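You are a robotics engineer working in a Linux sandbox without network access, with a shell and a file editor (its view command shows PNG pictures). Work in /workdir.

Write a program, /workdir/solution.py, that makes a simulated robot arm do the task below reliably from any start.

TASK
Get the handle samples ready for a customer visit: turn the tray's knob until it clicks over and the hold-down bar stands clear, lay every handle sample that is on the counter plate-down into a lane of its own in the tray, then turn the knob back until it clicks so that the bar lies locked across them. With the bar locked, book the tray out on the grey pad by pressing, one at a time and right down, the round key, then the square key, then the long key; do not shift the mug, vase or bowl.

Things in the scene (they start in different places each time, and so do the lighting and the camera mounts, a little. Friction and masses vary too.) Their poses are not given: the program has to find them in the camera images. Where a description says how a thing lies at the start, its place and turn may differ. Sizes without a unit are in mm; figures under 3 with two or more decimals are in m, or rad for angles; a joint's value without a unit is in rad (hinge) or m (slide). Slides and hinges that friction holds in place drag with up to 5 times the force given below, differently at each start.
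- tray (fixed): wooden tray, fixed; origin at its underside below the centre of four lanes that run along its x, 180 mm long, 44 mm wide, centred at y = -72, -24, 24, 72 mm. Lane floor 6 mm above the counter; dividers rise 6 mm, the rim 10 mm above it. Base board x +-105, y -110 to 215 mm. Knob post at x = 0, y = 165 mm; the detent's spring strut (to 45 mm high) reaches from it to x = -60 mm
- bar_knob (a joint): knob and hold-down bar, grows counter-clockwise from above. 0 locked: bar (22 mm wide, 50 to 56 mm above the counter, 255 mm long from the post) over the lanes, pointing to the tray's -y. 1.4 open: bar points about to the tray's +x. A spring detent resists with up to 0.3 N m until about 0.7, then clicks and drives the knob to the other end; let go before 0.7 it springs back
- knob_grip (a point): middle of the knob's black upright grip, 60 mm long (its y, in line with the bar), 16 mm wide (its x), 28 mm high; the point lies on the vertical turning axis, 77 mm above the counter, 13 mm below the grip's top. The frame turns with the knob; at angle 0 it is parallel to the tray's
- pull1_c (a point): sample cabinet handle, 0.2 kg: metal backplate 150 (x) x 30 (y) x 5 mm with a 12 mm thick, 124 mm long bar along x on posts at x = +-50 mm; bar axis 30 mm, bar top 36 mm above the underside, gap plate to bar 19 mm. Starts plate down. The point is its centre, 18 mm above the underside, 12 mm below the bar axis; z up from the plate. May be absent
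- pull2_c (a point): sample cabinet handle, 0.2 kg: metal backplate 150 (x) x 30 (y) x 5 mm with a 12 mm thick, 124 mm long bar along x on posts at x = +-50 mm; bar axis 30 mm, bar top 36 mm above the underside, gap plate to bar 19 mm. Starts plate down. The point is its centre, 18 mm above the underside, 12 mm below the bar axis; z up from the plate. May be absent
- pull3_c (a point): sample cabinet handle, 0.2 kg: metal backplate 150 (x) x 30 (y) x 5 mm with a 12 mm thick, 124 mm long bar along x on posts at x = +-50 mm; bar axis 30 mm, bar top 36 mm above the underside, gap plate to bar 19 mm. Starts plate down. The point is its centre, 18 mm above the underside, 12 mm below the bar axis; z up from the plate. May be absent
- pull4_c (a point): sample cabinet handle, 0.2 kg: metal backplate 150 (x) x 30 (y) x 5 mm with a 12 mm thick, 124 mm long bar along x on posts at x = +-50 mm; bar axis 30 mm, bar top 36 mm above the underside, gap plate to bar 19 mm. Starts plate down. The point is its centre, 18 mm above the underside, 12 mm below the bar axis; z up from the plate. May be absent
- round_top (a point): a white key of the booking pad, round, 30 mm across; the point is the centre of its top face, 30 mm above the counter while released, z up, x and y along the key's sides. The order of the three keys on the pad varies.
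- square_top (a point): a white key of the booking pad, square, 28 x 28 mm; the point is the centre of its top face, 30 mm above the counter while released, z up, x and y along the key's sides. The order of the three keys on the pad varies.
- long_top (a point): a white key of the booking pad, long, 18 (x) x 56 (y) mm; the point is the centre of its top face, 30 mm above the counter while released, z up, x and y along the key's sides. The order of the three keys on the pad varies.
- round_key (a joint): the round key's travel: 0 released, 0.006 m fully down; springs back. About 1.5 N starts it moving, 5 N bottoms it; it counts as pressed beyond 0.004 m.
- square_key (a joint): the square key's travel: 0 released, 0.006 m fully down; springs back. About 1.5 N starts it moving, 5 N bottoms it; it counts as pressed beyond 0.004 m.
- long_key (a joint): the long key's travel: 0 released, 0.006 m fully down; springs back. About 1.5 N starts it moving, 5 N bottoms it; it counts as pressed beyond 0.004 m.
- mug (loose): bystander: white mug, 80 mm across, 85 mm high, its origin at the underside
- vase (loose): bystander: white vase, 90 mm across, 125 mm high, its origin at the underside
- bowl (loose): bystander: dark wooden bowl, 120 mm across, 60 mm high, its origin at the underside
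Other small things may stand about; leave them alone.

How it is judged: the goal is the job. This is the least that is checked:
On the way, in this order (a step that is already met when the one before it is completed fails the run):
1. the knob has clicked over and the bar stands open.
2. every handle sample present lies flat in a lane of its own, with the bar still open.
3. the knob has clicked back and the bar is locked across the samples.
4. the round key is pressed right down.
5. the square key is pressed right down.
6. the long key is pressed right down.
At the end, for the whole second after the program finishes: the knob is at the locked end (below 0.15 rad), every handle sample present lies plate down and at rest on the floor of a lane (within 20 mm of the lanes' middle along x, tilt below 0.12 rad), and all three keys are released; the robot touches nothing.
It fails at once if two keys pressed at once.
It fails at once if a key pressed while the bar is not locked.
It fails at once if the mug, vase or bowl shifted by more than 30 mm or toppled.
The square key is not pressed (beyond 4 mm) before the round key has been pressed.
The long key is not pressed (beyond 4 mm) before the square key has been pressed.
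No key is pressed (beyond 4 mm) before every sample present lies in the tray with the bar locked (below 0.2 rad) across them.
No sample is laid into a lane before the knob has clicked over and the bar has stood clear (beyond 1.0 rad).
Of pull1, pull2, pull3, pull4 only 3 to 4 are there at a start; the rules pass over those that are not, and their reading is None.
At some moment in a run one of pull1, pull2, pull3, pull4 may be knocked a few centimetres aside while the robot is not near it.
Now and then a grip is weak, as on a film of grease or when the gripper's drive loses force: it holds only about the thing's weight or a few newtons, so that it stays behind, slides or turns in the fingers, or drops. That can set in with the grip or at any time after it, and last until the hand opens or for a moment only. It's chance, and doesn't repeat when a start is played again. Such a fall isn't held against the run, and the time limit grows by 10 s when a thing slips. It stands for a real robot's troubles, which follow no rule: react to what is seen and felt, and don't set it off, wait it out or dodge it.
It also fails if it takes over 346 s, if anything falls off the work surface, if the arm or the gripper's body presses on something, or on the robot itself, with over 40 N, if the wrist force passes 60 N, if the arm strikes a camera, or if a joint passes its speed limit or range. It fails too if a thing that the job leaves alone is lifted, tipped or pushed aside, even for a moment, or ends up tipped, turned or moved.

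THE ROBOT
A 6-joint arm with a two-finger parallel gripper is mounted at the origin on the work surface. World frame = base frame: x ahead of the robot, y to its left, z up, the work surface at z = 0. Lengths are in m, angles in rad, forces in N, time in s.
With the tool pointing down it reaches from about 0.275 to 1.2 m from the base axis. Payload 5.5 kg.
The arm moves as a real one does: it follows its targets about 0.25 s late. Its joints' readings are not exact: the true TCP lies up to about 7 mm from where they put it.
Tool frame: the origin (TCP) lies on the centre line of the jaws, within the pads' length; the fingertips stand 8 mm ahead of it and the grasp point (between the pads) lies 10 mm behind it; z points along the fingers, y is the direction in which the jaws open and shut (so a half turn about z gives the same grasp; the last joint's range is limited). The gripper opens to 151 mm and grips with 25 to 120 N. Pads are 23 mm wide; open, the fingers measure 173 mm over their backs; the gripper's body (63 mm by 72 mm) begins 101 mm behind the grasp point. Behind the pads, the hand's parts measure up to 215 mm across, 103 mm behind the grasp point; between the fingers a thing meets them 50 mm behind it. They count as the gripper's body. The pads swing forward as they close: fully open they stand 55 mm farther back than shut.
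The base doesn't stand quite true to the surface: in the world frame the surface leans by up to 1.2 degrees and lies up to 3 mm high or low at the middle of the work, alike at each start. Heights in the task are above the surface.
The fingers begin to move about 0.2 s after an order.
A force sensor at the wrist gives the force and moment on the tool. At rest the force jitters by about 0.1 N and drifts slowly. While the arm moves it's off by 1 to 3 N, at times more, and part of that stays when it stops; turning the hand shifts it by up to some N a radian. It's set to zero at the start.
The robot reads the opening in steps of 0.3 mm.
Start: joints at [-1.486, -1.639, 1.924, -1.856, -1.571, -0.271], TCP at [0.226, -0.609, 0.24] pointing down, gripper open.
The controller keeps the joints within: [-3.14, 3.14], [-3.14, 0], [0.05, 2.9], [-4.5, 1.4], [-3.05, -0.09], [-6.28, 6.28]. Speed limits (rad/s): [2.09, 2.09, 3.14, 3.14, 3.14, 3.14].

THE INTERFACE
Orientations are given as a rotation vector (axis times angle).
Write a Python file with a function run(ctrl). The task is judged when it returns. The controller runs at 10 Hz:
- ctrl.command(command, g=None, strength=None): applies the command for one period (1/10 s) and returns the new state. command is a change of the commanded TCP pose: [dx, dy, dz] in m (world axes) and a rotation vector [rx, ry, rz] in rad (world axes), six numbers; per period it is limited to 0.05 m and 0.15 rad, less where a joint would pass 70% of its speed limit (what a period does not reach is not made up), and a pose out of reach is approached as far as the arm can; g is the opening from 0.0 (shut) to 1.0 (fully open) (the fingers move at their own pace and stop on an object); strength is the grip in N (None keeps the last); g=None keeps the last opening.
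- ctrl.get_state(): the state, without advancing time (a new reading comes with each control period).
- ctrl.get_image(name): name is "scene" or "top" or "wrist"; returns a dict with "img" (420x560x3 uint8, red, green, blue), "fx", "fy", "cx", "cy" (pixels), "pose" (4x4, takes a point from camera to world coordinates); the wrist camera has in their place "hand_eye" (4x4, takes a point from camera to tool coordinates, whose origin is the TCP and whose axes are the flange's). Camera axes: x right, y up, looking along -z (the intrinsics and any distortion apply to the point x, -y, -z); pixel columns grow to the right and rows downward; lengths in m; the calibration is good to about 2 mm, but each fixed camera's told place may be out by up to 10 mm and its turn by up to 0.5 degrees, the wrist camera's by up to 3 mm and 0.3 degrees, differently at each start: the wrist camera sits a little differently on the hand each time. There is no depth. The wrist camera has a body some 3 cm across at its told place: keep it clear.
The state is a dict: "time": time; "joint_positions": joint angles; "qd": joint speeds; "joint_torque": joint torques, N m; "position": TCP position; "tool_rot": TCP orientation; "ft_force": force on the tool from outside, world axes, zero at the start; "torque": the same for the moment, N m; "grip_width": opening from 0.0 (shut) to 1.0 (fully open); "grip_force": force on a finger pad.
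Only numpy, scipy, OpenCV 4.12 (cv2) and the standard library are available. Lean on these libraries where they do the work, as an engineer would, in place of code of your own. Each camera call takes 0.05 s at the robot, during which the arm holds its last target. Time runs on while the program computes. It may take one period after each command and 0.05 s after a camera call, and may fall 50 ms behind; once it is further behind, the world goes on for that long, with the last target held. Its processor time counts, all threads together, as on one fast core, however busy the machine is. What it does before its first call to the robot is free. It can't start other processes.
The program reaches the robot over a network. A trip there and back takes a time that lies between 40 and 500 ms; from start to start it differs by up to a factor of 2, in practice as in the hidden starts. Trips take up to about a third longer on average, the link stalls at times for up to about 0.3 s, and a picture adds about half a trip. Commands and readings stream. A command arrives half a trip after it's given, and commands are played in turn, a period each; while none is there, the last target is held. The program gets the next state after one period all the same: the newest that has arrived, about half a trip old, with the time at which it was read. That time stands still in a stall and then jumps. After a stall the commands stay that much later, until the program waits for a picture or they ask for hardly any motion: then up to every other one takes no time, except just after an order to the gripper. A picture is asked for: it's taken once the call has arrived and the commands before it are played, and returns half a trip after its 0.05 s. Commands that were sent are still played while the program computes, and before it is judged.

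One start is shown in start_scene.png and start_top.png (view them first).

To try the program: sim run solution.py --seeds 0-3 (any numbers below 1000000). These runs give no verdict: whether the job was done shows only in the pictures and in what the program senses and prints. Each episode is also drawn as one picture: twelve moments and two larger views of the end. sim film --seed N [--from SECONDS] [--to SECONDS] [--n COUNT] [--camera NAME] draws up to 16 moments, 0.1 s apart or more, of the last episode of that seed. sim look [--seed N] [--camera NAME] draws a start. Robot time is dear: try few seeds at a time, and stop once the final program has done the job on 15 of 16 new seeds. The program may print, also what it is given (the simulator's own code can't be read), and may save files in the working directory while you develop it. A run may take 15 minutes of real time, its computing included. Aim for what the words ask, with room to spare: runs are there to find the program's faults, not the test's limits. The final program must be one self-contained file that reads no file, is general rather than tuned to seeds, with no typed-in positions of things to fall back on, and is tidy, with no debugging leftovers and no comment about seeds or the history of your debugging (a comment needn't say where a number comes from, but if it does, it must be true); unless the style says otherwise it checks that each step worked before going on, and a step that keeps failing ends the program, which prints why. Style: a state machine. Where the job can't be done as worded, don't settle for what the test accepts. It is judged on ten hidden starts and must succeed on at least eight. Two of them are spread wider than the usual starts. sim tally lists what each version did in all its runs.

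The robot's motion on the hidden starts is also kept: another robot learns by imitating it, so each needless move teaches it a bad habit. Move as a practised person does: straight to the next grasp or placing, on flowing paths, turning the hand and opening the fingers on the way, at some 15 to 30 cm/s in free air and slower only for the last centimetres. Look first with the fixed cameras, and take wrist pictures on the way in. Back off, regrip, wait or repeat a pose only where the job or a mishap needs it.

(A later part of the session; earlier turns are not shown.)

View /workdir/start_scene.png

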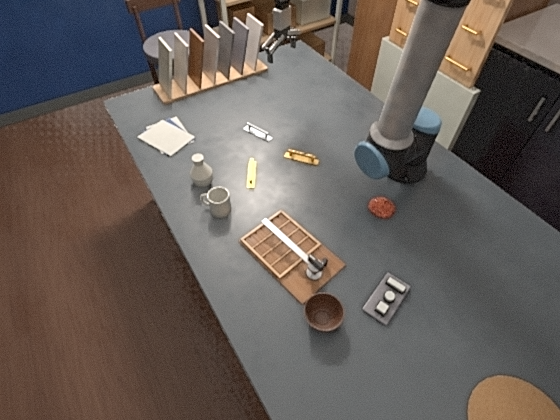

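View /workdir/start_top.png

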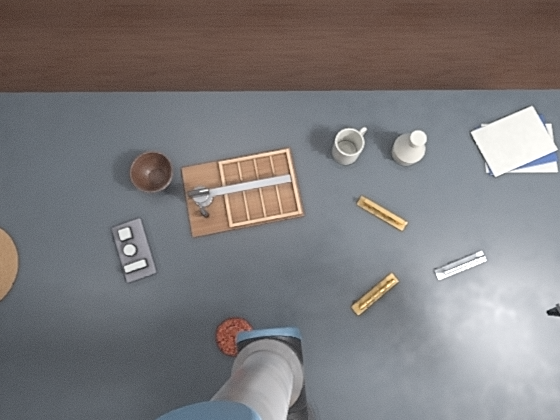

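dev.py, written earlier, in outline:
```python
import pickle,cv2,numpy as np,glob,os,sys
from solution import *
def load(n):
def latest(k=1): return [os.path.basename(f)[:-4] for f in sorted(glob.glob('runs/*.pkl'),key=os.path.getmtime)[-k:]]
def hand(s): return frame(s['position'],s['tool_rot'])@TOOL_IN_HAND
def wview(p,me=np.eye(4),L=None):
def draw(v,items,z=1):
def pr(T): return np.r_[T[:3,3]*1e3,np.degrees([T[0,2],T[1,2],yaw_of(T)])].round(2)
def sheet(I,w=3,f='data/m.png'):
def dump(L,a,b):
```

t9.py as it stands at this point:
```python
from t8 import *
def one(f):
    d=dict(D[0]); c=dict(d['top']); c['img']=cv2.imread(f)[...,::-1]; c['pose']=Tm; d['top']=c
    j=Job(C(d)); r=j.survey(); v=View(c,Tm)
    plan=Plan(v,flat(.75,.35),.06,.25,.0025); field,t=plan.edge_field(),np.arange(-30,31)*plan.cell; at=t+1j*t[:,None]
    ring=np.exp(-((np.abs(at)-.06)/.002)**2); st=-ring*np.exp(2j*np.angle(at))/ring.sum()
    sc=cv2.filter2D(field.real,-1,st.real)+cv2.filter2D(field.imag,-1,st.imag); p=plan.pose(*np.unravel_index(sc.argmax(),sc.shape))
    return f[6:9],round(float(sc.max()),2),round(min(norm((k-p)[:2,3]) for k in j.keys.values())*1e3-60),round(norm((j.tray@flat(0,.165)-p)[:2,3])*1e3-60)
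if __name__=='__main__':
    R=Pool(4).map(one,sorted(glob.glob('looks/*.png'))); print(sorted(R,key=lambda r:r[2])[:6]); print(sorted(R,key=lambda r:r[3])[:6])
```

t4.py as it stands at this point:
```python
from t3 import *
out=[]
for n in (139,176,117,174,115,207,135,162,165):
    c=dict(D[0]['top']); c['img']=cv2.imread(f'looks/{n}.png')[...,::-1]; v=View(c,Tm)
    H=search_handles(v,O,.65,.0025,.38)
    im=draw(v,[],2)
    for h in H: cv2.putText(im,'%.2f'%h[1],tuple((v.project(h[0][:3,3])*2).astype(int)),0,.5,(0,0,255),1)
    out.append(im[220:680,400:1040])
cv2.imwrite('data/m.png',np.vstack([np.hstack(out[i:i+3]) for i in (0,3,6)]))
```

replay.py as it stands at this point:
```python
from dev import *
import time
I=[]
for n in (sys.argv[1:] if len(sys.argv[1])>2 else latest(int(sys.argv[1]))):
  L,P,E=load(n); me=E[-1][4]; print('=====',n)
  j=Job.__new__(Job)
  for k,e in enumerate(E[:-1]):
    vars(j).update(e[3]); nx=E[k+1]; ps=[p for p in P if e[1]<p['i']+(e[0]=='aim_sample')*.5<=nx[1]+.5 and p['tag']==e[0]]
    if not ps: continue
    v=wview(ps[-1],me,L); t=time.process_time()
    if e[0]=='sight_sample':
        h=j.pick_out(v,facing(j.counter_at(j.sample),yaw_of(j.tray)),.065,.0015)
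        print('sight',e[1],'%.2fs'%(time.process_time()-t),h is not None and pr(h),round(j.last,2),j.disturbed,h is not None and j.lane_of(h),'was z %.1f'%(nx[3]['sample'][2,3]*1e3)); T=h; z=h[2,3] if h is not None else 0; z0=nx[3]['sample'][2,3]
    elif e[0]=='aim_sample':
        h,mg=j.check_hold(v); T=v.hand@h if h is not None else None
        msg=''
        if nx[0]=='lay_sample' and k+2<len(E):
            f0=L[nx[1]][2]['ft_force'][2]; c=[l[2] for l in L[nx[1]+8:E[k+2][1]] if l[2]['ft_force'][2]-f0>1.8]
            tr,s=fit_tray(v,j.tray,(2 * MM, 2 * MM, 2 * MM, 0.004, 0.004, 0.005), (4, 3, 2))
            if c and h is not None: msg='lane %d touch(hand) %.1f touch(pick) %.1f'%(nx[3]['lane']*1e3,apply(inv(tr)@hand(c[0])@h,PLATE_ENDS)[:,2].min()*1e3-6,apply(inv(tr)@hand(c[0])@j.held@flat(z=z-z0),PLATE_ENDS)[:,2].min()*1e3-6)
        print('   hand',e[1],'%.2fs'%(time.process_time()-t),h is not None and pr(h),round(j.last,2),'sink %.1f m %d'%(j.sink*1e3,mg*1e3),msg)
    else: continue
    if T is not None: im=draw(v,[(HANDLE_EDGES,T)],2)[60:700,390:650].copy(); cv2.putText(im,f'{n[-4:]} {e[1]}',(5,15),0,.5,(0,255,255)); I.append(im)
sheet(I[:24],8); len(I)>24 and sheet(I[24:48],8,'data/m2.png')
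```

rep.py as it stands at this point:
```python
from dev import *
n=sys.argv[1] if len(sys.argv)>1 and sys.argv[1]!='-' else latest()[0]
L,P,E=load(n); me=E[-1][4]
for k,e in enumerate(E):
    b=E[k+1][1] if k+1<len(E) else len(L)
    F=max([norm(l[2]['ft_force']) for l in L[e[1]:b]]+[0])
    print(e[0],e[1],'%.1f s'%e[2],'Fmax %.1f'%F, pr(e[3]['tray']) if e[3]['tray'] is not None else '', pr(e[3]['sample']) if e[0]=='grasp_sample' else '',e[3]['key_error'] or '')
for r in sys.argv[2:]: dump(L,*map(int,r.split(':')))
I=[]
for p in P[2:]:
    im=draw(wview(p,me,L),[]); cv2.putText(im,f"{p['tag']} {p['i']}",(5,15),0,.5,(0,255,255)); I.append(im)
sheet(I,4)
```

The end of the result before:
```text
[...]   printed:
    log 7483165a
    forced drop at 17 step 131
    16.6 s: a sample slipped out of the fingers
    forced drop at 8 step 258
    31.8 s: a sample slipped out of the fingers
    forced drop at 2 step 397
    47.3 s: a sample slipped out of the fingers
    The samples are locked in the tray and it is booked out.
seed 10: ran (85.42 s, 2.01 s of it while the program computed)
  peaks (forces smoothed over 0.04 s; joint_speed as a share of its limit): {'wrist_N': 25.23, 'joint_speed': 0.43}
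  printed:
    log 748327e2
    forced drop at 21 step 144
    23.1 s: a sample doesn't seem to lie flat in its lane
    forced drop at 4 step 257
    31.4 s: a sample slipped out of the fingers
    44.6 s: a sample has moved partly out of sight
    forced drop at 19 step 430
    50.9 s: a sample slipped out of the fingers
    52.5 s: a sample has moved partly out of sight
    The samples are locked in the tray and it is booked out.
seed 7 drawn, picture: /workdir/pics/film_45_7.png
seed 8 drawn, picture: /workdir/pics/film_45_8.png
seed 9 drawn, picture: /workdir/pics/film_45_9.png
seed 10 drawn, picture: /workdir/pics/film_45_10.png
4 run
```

```bash
cd /workdir && OMP_NUM_THREADS=1 python ana.py 7482f586 74831e64 7483165a 748327e2; sim tally | tail -3
```

View /workdir/pics/film_45_7.png

```text
===== 7482f586 78.2 s pics 23
survey             0 1.5s F2
locate_tray        0 4.1s F3 [525.93   0.65   7.38  -0.02  -0.54  -6.49] [4.08 1.9 ] 0.68 [ 0.44 -0.62 -0.55]
open_bar          38 4.0s F15 1.4000000000000001
sight_sample      74 2.9s F3 [ 610.15 -183.2     4.94   -0.     -0.54   25.09] [-2.34 -1.75 -0.73] 0.88
close_on_sample  109 0.7s F10
carry_sample     116 1.9s F10
aim_sample       135 0.6s F2 [ -0.   0. -26.   0.   0.   0.] 0.06 m0.0 [] empty [(0.2, 54), (1.0, 72), (1.0, 72)]
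lost_sample      137 0.1s F2
sight_sample     138 1.6s F2 [543.33  26.86  20.54  -0.15  -0.34   3.39] [ 13.79 -43.03 -37.14] 0.69
sight_sample     147 1.4s F2 [542.76  26.64  14.04  -0.69  -0.49   3.66] [-0.6  -0.23 -6.49] 0.76
close_on_sample  166 0.7s F10
carry_sample     173 1.1s F10
aim_sample       184 0.6s F2 [  0.     0.   -27.65   0.     0.     0.  ] 0.57 m1.3 [] empty [(1.0, 53), (1.0, 72), (1.0, 72)]
lay_sample       186 3.5s F2 touch -2.4 (0.0, 69)
sight_sample     218 2.7s F4 [ 446.2  -258.52    3.17    0.07   -0.58  -53.95] [-2.67  5.5  -1.71] 0.89
close_on_sample  252 0.7s F12
carry_sample     259 2.3s F12
lost_sample      282 0.1s F1
sight_sample     283 1.9s F2 [510.25 -67.09  11.28  -0.19  -0.79  -8.13] [  6.02 -44.56 -46.39] 0.74
sight_sample     295 1.4s F2 [510.08 -67.58  10.62  -0.1   -1.01  -7.99] [-0.11 -0.51 -0.66] 0.75
sight_sample     303 2.3s F3 [ 534.99 -394.51    3.63    0.04   -0.62   24.18] [-61.15  -4.38   0.  ] 0.78
sight_sample     322 1.3s F2 [ 534.91 -394.45    3.83    0.05   -0.6    24.19] [-0.05  0.09  0.19] 0.86
close_on_sample  342 0.7s F10
carry_sample     349 2.4s F10
aim_sample       373 0.9s F4 [ -0.   0. -26.   0.   0.   0.] 0.16 m1.3 [(0.0, 52), (0.0, 72)] empty [(0.23, 56)]
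lost_sample      378 0.1s F1
sight_sample     379 1.4s F2 [544.11 -33.78  15.26   0.05  -0.95  -7.39] [ 23.27 -54.63 -41.57] 0.65
sight_sample     388 1.4s F2 [529.1  -20.3   11.84  -0.14   0.08  -7.73] [-16.61  11.38  -3.66] 0.83
sight_sample     397 3.0s F3 [ 486.44 -519.17    1.76    0.04   -0.55  -49.12] [ 2.47  8.05 -0.66] 0.82
close_on_sample  433 0.7s F9
carry_sample     440 2.9s F9
aim_sample       469 0.7s F3 [  0.     0.   -26.32   0.     0.     0.  ] 0.68 m1.3 [(0.0, 52), (0.0, 72), (0.0, 56)] empty []
lay_sample       472 3.2s F18 touch -1.0 (0.0, 69)
lock_bar         500 4.6s F10 0.012000000000000014
locate_keys      543 2.3s F3 span 96.4
press_key        563 3.6s F26 -1.0
press_key        599 2.7s F26 -0.6
press_key        626 4.6s F25 -0.8
===== 74831e64 69.8 s pics 21
survey             0 1.5s F1
locate_tray        0 4.3s F3 [552.98  10.36   8.48  -0.12   0.12   6.47] [0.93 5.12] 0.67 [-0.11 -1.01 -0.43]
open_bar          40 3.8s F10 1.4000000000000001
sight_sample      75 3.2s F3 [ 570.57 -249.41    3.85   -0.11    0.13  -22.3 ] [-0.4   2.04 -5.22] 0.91
close_on_sample  113 0.7s F10
carry_sample     120 2.1s F10
aim_sample       141 0.6s F2 [ -0.   0. -26.   0.   0.   0.] 0.05 m0.0 [] empty [(0.02, 56), (1.0, 72), (1.0, 72)]
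lost_sample      144 0.1s F1
sight_sample     145 1.3s F4 [549.63  35.27  12.13  -0.22   0.61   3.19] [ -0.44 -45.91 -46.28] 0.78
sight_sample     154 2.4s F4 [ 415.58 -250.42    3.94   -0.15    0.14  -44.33] [-0.15  0.64 -4.8 ] 0.93
close_on_sample  185 0.7s F12
carry_sample     192 2.2s F12
aim_sample       214 0.7s F3 [ -0.   0. -26.   0.   0.   0.] 0.2 m0.0 [(0.0, 55)] empty [(1.0, 72), (1.0, 72)]
lost_sample      216 0.1s F1
sight_sample     217 1.5s F2 [543.18  82.27  14.26   3.41   0.32   2.63] [ -1.47   0.83 -44.04] 0.78
sight_sample     227 2.8s F3 [ 604.09 -318.04    3.1    -0.14    0.17  -59.89] [ 52.54 -42.65  -6.19] 0.74
close_on_sample  264 0.7s F9
carry_sample     271 2.0s F9
aim_sample       291 0.6s F3 [ -0.   0. -26.   0.   0.   0.] 0.08 m0.0 [(0.0, 52), (0.0, 69)] empty [(0.98, 56)]
lost_sample      294 0.1s F1
sight_sample     295 1.4s F1 [553.76 -13.31  18.19   4.01  -0.03   5.03] [ -1.98   1.54 -40.32] 0.75
close_on_sample  315 0.7s F10
carry_sample     322 1.0s F10
lost_sample      332 0.1s F1
sight_sample     333 1.5s F3 [554.26 -13.38  11.93  -0.56   0.47   5.38] [  0.4   -0.04 -26.62] 0.87
sight_sample     342 2.9s F3 [ 483.37 -466.19    1.1    -0.1     0.1    57.87] [-3.24 -2.03 -8.25] 0.86
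close_on_sample  377 0.7s F8
carry_sample     384 2.4s F8
aim_sample       408 0.8s F3 [  0.     0.   -26.29   0.     0.     0.  ] 0.55 m1.3 [(0.0, 69), (0.0, 72), (0.0, 52)] empty []
lay_sample       412 3.9s F13 touch -3.2 (0.01, 68)
lock_bar         447 4.9s F11 0.010000000000000014
locate_keys      493 2.4s F2 span 96.8
press_key        514 3.1s F21 3.3
press_key        545 2.7s F26 3.6
press_key        572 4.2s F26 3.4
===== 7483165a 75.2 s pics 19
survey             0 1.6s F1
locate_tray        0 4.0s F3 [573.18 -75.69   6.86  -0.22  -0.33   6.19] [-8.4  -4.86] 0.67 [ 0.92  1.14 -0.46]
open_bar          37 4.0s F6 1.4000000000000001
sight_sample      73 2.8s F4 [ 574.65 -288.81    4.16   -0.24   -0.34  -23.24] [ 1.18  2.09 -1.49] 0.88
close_on_sample  108 0.7s F8
carry_sample     115 1.8s F8
aim_sample       133 0.5s F3 [ -0.   0. -26.   0.   0.   0.] 0.05 m0.0 [] empty [(1.0, 52), (0.98, 56), (1.0, 72)]
lost_sample      135 0.1s F2
sight_sample     136 1.4s F2 [567.32 -52.47  21.31   3.49  -0.01   5.92] [ -3.18   0.98 -35.7 ] 0.78
close_on_sample  155 0.7s F12
carry_sample     162 0.6s F12
aim_sample       168 0.9s F3 [  1.05  -0.11 -33.74  -4.5    0.09  -0.08] 0.69 m7.0 [] empty [(1.0, 52), (1.0, 54), (1.0, 72)]
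lay_sample       171 4.3s F15 touch 1.1 (0.0, 71)
sight_sample     211 2.6s F3 [ 503.34 -340.28    2.12   -0.31   -0.35  -21.72] [-2.68  2.09 -2.97] 0.83
close_on_sample  244 0.7s F10
carry_sample     251 1.7s F10
lost_sample      268 0.1s F3
sight_sample     269 2.1s F3 [ 515.75 -295.97    2.55   -0.21    0.03  -16.52] [ -6.03 -43.46 -55.27] 0.79
close_on_sample  297 0.7s F9
carry_sample     304 1.6s F9
aim_sample       320 0.7s F4 [  0.     0.   -26.33   0.     0.     0.  ] 0.6 m1.3 [(0.0, 52)] empty [(1.0, 69), (1.0, 53)]
lay_sample       323 3.4s F11 touch -1.8 (0.0, 69)
sight_sample     353 2.9s F3 [ 353.83 -428.99    2.66   -0.32   -0.33   83.13] [-1.64  0.01 -1.36] 0.88
close_on_sample  389 0.7s F10
carry_sample     396 1.1s F10
lost_sample      407 0.1s F2
sight_sample     408 1.8s F2 [ 353.56 -427.89    3.1    -0.89   -0.39   82.97] [  0.49   0.88 -23.11] 0.88
close_on_sample  432 0.7s F8
carry_sample     439 2.2s F8
aim_sample       461 0.6s F4 [  0.     0.   -26.25   0.     0.     0.  ] 0.7 m1.3 [(0.1, 69), (0.0, 52)] empty [(0.89, 71)]
lay_sample       464 3.0s F12 touch -0.7 (0.0, 69)
lock_bar         491 4.8s F10 0.010000000000000012
locate_keys      536 2.7s F3 span 96.6
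press_key        559 3.5s F24 1.0
press_key        594 3.1s F24 1.2
press_key        625 4.4s F21 1.5
===== 748327e2 83.9 s pics 22
survey             0 1.6s F1
locate_tray        0 4.7s F3 [552.72  84.71   8.57  -0.15  -0.36  -8.34] [ 3.18 -0.6 ] 0.68 [-1.12 -2.14  1.35]
open_bar          44 4.0s F10 1.4000000000000001
sight_sample      80 3.1s F3 [ 526.01 -117.18    3.56   -0.15   -0.35  -49.71] [-1.43  0.72 -3.68] 0.93
close_on_sample  117 0.7s F11
carry_sample     124 1.9s F11
aim_sample       143 0.6s F4 [  0.    0.  -26.1   0.    0.    0. ] 0.65 m1.3 [] empty [(1.0, 52), (1.0, 72), (1.0, 72)]
lay_sample       146 5.4s F1 NO TOUCH (0.0, 67)
sight_sample     196 1.7s F2 [560.33 153.75  12.96  -0.49  -1.25  -7.48] [-1.89 -1.63 -1.72] 0.82
sight_sample     208 3.1s F3 [ 514.35 -353.56    3.9    -0.15   -0.59   78.93] [-2.63 -1.77 -1.82] 0.92
close_on_sample  246 0.8s F10
carry_sample     254 1.5s F10
lost_sample      269 0.1s F2
sight_sample     270 2.3s F3 [ 510.77 -353.27    3.41    0.22   -0.55   75.73] [-19.17   1.05 -48.26] 0.94
close_on_sample  299 0.7s F11
carry_sample     306 2.6s F11
aim_sample       332 0.7s F2 [  0.     0.   -26.11   0.     0.     0.  ] 0.63 m1.3 [(0.0, 52)] empty [(1.0, 54), (1.0, 72)]
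lay_sample       335 2.8s F13 touch 0.0 (0.0, 67)
sight_sample     359 3.1s F2 [ 440.91 -339.3     5.9    -0.18   -0.66   41.43] [ 22.68 -35.95   0.29] 0.85
sight_sample     386 1.2s F1 [ 440.9  -338.92    3.39   -0.2    -0.68   41.09] [ 0.22  0.27 -2.51] 0.9
close_on_sample  405 0.7s F12
carry_sample     412 2.4s F12
aim_sample       436 0.8s F2 [ -0.   0. -26.   0.   0.   0.] 0.15 m1.3 [(0.0, 69), (0.0, 52)] empty [(0.07, 57)]
lost_sample      440 0.1s F1
sight_sample     441 1.7s F1 [529.22  14.07  12.37  -0.42  -0.89  -9.34] [-11.95 -48.   -44.4 ] 0.76
sight_sample     452 1.3s F2 [529.11  13.25  12.83  -0.61   0.15  -9.52] [ 0.03 -0.81  0.48] 0.82
sight_sample     460 3.0s F3 [ 462.02 -498.79    2.33   -0.2    -0.65  -30.44] [-4.01  4.24 -2.34] 0.88
close_on_sample  497 0.7s F8
carry_sample     504 3.0s F8
aim_sample       534 0.5s F3 [  0.    0.  -26.5   0.    0.    0. ] 0.63 m1.3 [(0.02, 66), (0.0, 52), (0.0, 46)] empty []
lay_sample       536 3.2s F19 touch -1.0 (0.01, 67)
lock_bar         564 4.9s F12 1.1102230246251566e-17
locate_keys      609 2.4s F3 span 95.7
press_key        629 3.6s F22 0.5
press_key        665 2.9s F25 0.3
press_key        694 4.7s F25 0.3
version 10, trial.py: 4 runs, on seeds 4-7; peak wrist force 73 N, highest fall 78 mm, largest shift of a thing to be left alone 0 mm
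version 11, trial.py: 4 runs, on seeds 7-10; peak wrist force 26 N, highest fall 33 mm, largest shift of a thing to be left alone 0 mm
The program as it stands hasn't run.
```

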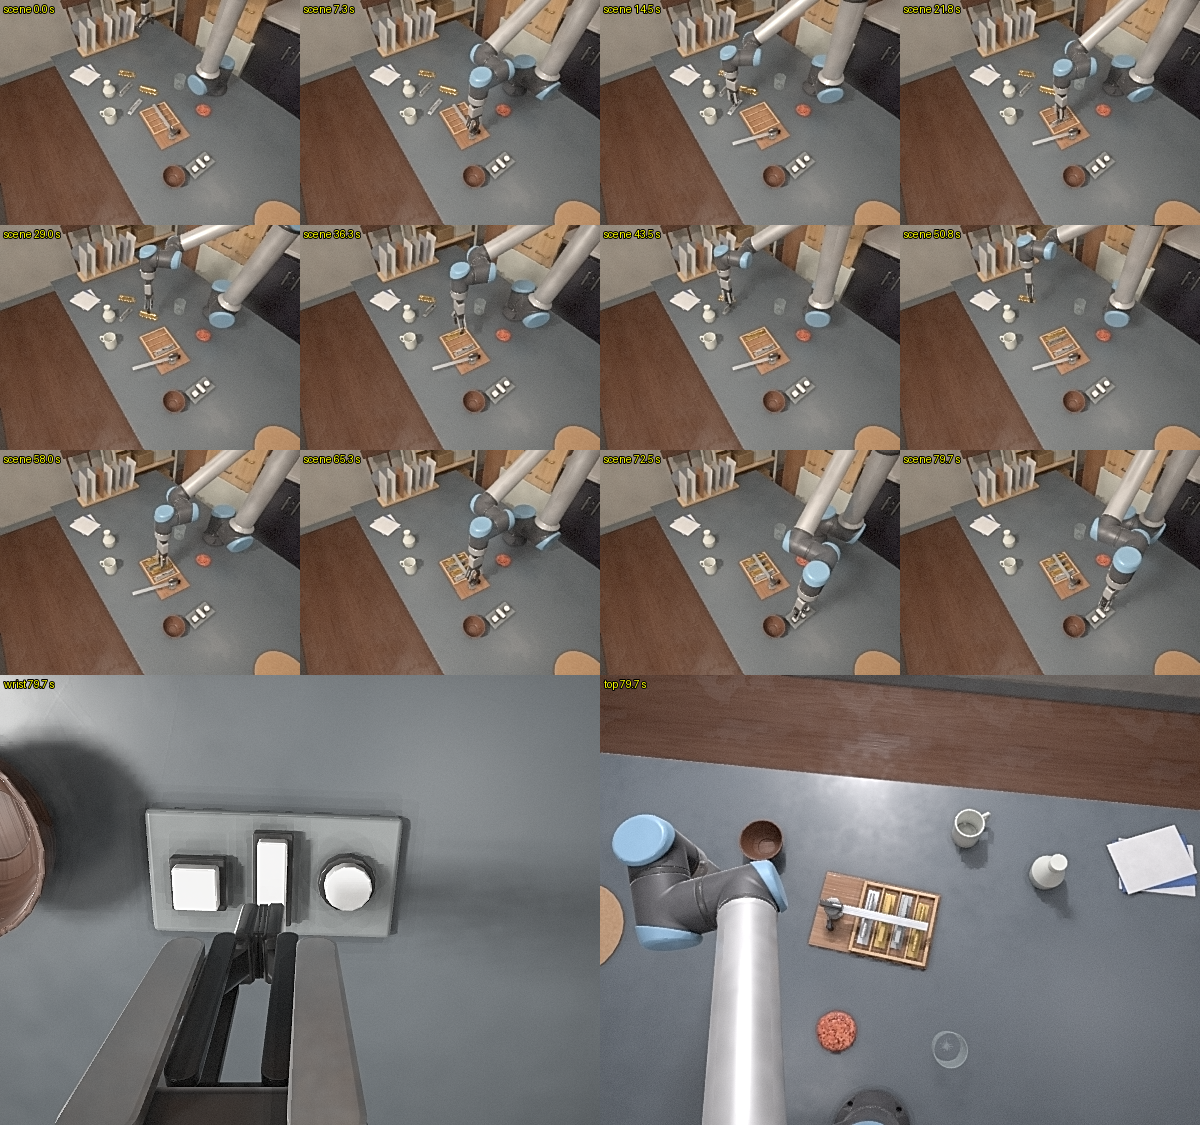

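```bash
cd /workdir && cat > ends.py <<'E'
import cv2,sys,numpy as np
I=[]
for f in sys.argv[1:]:
    a=cv2.imread(f'pics/{f}.png'); t=a[675:,600:]; 
    hsv=cv2.cvtColor(t,cv2.COLOR_BGR2HSV); m=((hsv[...,0]<16)&(hsv[...,1]>70)&(hsv[...,2]>150)).astype('float32'); m[:120]=0; m[:,:100]=0
    y,x=np.unravel_index(cv2.blur(m,(110,80)).argmax(),m.shape)
    c=cv2.resize(t[y-70:y+70,x-80:x+110],None,fx=3,fy=3,interpolation=cv2.INTER_CUBIC)
    r=np.hstack([cv2.resize(a[675:,:600],(560,420)),cv2.resize(t,(560,420)),c]); cv2.putText(r,f,(10,50),0,.8,(0,255,255),2); I.append(r)
cv2.imwrite('data/m.png',np.vstack(I))
E
python ends.py film_45_8 film_45_9 film_45_10
cat > t9.py <<'E'
from dev import *
I=[]
for n in ('7482f586','74831e64','7483165a','748327e2'):
    L,P,E=load(n); I+=[[p for p in P if p['tag']==t][-1]['img'][...,::-1] for t in ('aim_sample','lock_bar')]
sheet([cv2.resize(i,None,fx=1.3,fy=1.3) for i in I[::2]],2,'data/m2.png')
E
python t9.py
```

View /workdir/data/m.png

View /workdir/data/m2.png

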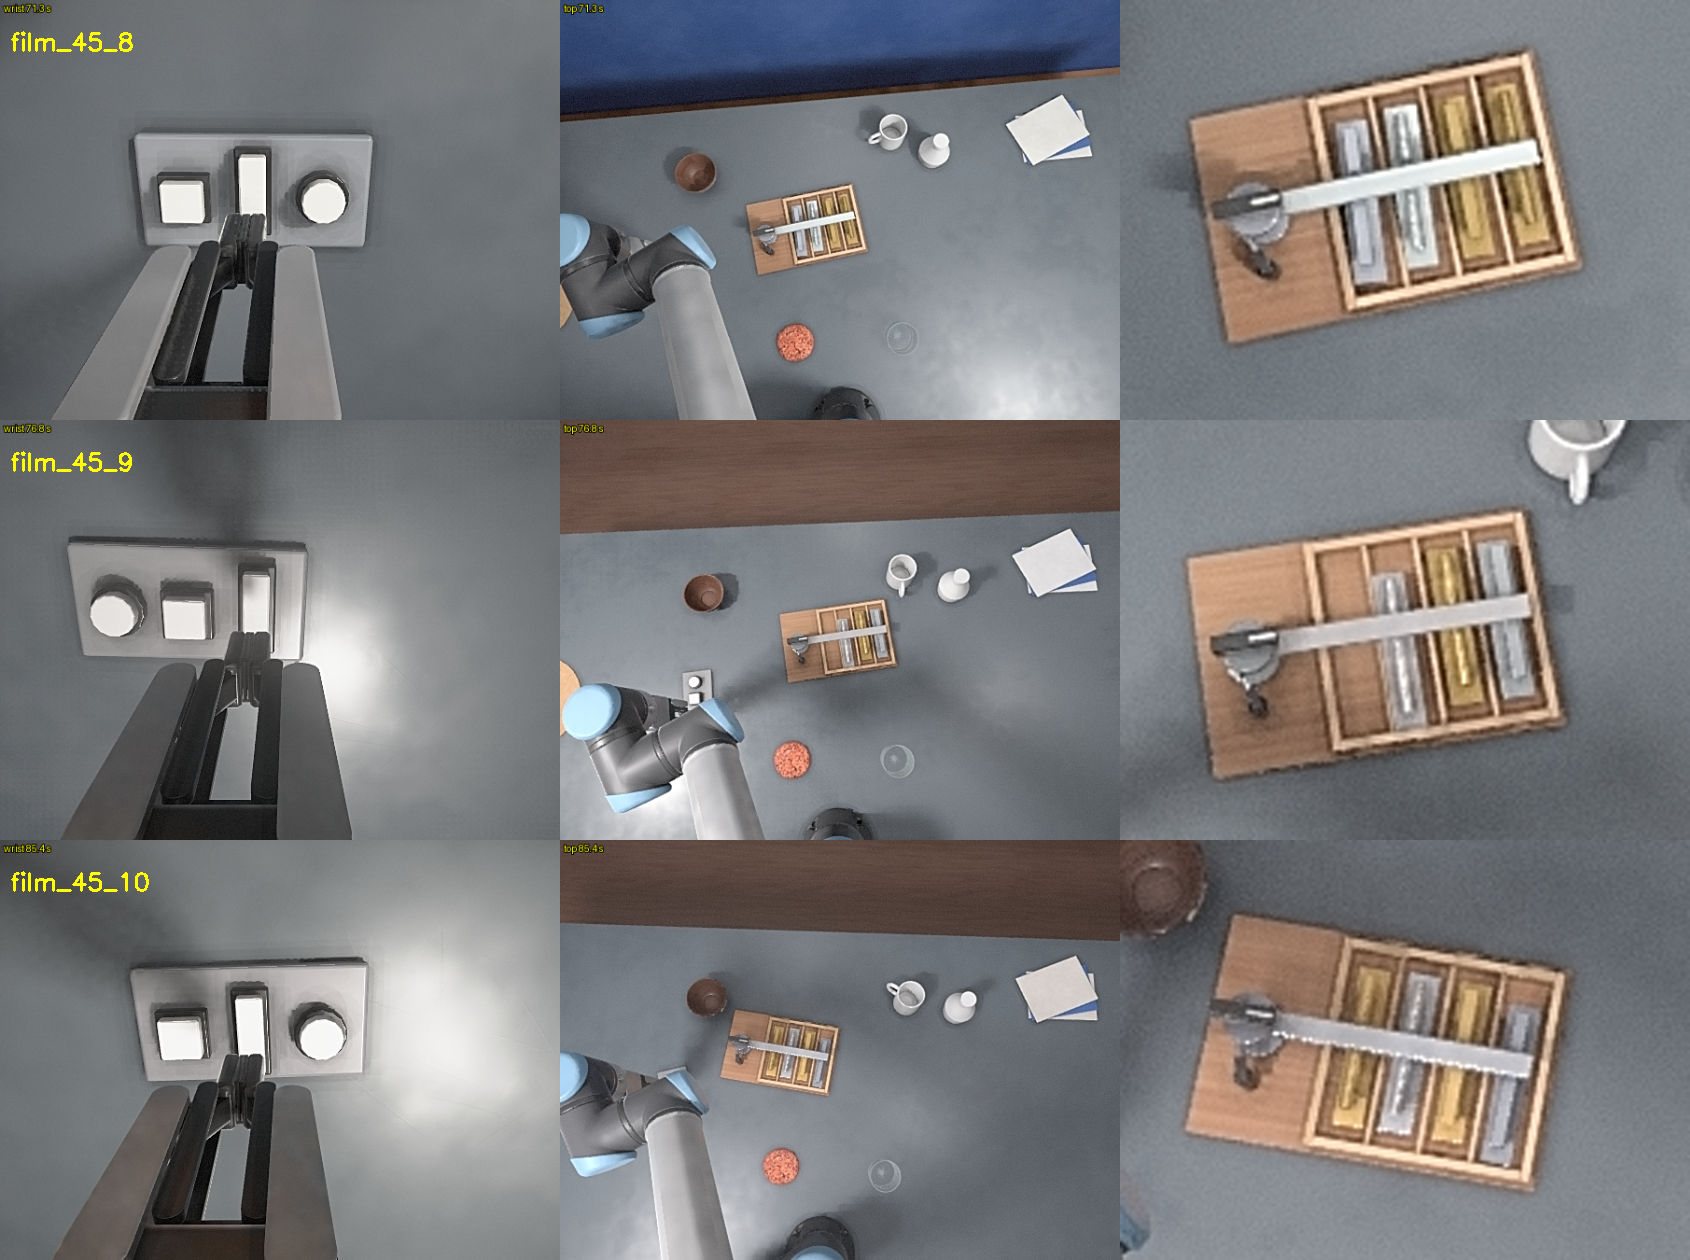

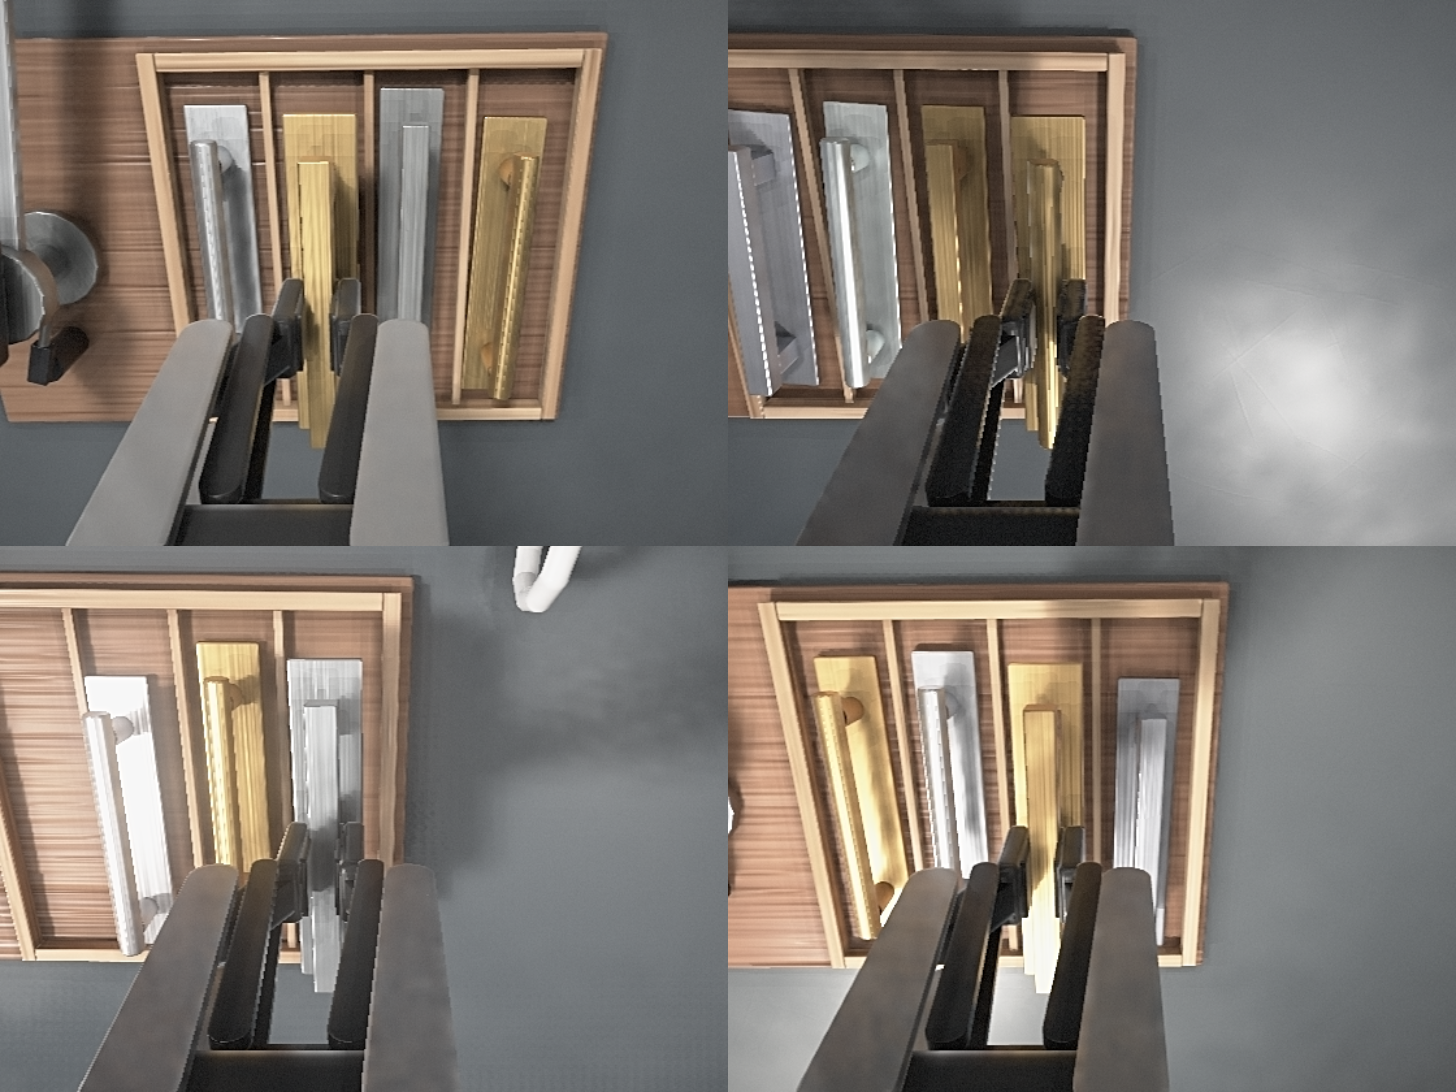

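```bash
cd /workdir && cat > t9.py <<'E'
from dev import *
L,P,E=load('7483165a'); me=E[-1][4]; I=[]
for p in P:
    if 130<p['i']<360 and 'hand_eye' in p:
        v=wview(p,me,L); e=[e for e in E if e[1]>=p['i']][0]; it=[]
        if p['tag']=='sight_sample': it=[(HANDLE_EDGES,e[3]['sample'])]
        if p['tag']=='aim_sample': it=[(HANDLE_EDGES,v.hand@[e for e in E if e[1]>=p['i'] and e[0]!='aim_sample'][0][3]['held'])]
        if p['tag']=='lay_sample': it=[(HANDLE_EDGES,e[3]['tray']@flat(0,e[3]['lane'],.006))]
        im=draw(v,it); cv2.putText(im,f"{p['tag']} {p['i']}",(5,20),0,.6,(0,255,255),2); I.append(im)
sheet(I[:9])
dump(L,171,213)
E
OMP_NUM_THREADS=1 python t9.py
```

View /workdir/data/m.png

```text
171 21.31 [570.42 -52.29  81.74] 0.11 [-0.33  0.07  1.  ] [-0.3 -0.1 -2.8] tz 0.00 w 8.4 f 30.2 
172 21.41 [570.75 -52.39  77.5 ] 0.11 [-0.65  0.17  5.27] [-0.1  0.1 -2.8] tz 0.00 w 8.4 f 30.2 
173 21.51 [571.2  -52.51  70.51] 0.11 [-1.08  0.33 12.17] [-0.4 -0.1 -2.9] tz 0.00 w 8.4 f 30.2 
174 21.60 [571.54 -52.61  63.1 ] 0.11 [-1.37  0.38 18.96] [-0.5  0.1 -2.8] tz 0.01 w 8.4 f 30.2 
175 21.69 [571.65 -52.64  57.83] 0.11 [-1.32  0.36 22.37] [-0.9  0.1 -2.5] tz -0.00 w 8.4 f 30.2 
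176 21.82 [571.65 -52.64  55.15] 0.11 [-0.92  0.24 20.08] [-0.3  0.3 -0.8] tz -0.01 w 8.4 f 30.2 
177 21.90 [571.65 -52.64  54.15] 0.11 [-0.64  0.15 16.62] [ 0.2  0.1 -1.9] tz 0.01 w 8.4 f 30.2 
178 22.00 [571.65 -52.64  53.98] 0.11 [-0.38  0.1  11.25] [-0.3 -0.1 -1.7] tz -0.00 w 8.4 f 30.2 
179 22.11 [571.65 -52.64  53.98] 0.11 [-0.3   0.08  6.36] [ 0.2 -0.  -2.8] tz -0.00 w 8.4 f 30.2 
180 22.20 [571.65 -52.64  53.98] 0.11 [-0.26  0.06  3.53] [-0.3  0.3 -2.2] tz -0.00 w 8.4 f 30.2 
181 22.31 [571.65 -52.64  53.98] 0.11 [-0.26  0.07  1.56] [-0.6  0.2 -2.9] tz -0.00 w 8.4 f 30.2 
182 22.38 [571.65 -52.64  53.98] 0.11 [-0.24  0.08  0.84] [-0.5  0.1 -2.7] tz -0.01 w 8.4 f 30.2 
183 22.51 [571.65 -52.64  53.63] 0.11 [-0.22  0.04  0.58] [-0.2  0.2 -2.9] tz 0.00 w 8.4 f 30.2 
184 22.59 [571.65 -52.64  53.28] 0.11 [-0.2   0.05  0.75] [ 0.1  0.1 -2.8] tz -0.01 w 8.4 f 30.2 
185 22.70 [571.65 -52.64  52.93] 0.11 [-0.18  0.04  0.99] [-0.1 -0.  -2.7] tz -0.00 w 8.4 f 30.2 
186 22.81 [571.65 -52.64  52.58] 0.11 [-0.16  0.04  1.19] [-0.4 -0.  -2.4] tz -0.00 w 8.4 f 30.2 
187 22.90 [571.65 -52.64  52.37] 0.11 [-0.19  0.05  1.16] [-0.3  0.1 -2.6] tz -0.00 w 8.4 f 30.2 
188 22.99 [571.65 -52.64  52.13] 0.11 [-0.17  0.03  1.17] [-0.2  0.1 -2.7] tz -0.00 w 8.4 f 30.2 
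189 23.11 [571.65 -52.64  51.9 ] 0.11 [-0.17  0.05  1.03] [-0.5 -0.2 -2.5] tz -0.01 w 8.4 f 30.2 
190 23.21 [571.65 -52.64  51.55] 0.11 [-0.2   0.04  1.07] [-0.5  0.  -2.7] tz 0.00 w 8.4 f 30.2 
191 23.28 [571.65 -52.64  51.22] 0.11 [-0.2   0.06  1.19] [-0.4  0.1 -2.4] tz 0.01 w 8.4 f 30.2 
192 23.40 [571.65 -52.64  51.  ] 0.11 [-0.19  0.05  1.13] [-0.4  0.4 -2.5] tz 0.00 w 8.4 f 30.2 
193 23.50 [571.65 -52.64  50.73] 0.11 [-0.17  0.03  1.13] [-0.2  0.2 -2.5] tz -0.01 w 8.4 f 30.2 
194 23.59 [571.65 -52.64  50.45] 0.11 [-0.18  0.04  1.12] [-0.2  0.3 -2.4] tz 0.00 w 8.4 f 30.2 
195 23.68 [571.65 -52.64  50.17] 0.11 [-0.19  0.04  1.14] [-0.1  0.3 -2.6] tz -0.00 w 8.4 f 30.2 
196 23.81 [571.65 -52.64  49.9 ] 0.11 [-0.19  0.04  1.07] [-0.3  0.3 -2.7] tz -0.01 w 8.4 f 30.2 
197 23.91 [571.65 -52.64  49.57] 0.11 [-0.2   0.06  1.1 ] [-0.4  0.1 -2.5] tz 0.00 w 8.4 f 30.2 
198 23.98 [571.65 -52.64  49.28] 0.11 [-0.19  0.03  1.2 ] [-0.2 -0.2 -2.7] tz 0.00 w 8.4 f 30.2 
199 24.11 [571.65 -52.64  49.08] 0.11 [-0.17  0.06  1.08] [-0.5 -0.1 -2.7] tz -0.01 w 8.4 f 30.2 
200 24.19 [571.65 -52.64  48.75] 0.11 [-0.2   0.03  1.16] [-0.4 -0.1 -2.8] tz -0.01 w 8.4 f 30.2 
201 24.31 [571.65 -52.64  48.51] 0.11 [-0.16  0.03  1.08] [-0.3  0.  -2.3] tz -0.00 w 8.4 f 30.2 
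202 24.41 [571.65 -52.64  48.19] 0.11 [-0.17  0.03  1.11] [-0.  -0.1 -2.7] tz -0.00 w 8.4 f 30.2 
203 24.51 [571.65 -52.64  47.9 ] 0.11 [-0.2   0.04  1.12] [-0.1  0.  -2.7] tz 0.00 w 8.4 f 30.2 
204 24.59 [571.65 -52.64  47.62] 0.11 [-0.18  0.02  1.19] [-0.2 -0.  -2.3] tz -0.00 w 8.4 f 30.2 
205 24.71 [571.65 -52.64  47.4 ] 0.11 [-0.16  0.03  1.09] [-0.3  0.1 -1.6] tz 0.00 w 8.4 f 30.3 
206 24.80 [571.65 -52.64  47.05] 0.11 [-0.12  0.01  1.21] [-0.4  0.  -1.1] tz 0.00 w 8.4 f 30.3 
207 24.90 [571.65 -52.64  46.75] 0.11 [ 0.02 -0.04  1.36] [-1.2  0.4  3.2] tz -0.00 w 8.4 f 30.8 
208 25.02 [571.65 -52.64  46.75] 0.11 [ 0.24 -0.13  1.3 ] [-2.2  0.6  7.6] tz -0.02 w 8.7 f 31.3 0.18543046357615894
209 25.12 [571.65 -52.64  46.75] 0.11 [ 0.45 -0.22  1.24] [-3.1  1.  11.6] tz -0.02 w 8.7 f 31.8 
210 25.20 [571.65 -52.64  46.75] 0.11 [ 0.63 -0.31  1.19] [-3.5  1.3 14.9] tz -0.03 w 8.7 f 32.2 
211 25.64 [571.65 -52.64  47.88] 0.11 [ 0.   -0.03 -1.07] [-0.2 -0.  -0.3] tz 0.01 w 27.9 f 0.0 
212 25.75 [571.65 -52.64  52.38] 0.11 [-0.03 -0.04 -5.61] [-0.3 -0.2 -0.2] tz -0.00 w 27.9 f 0.0
```

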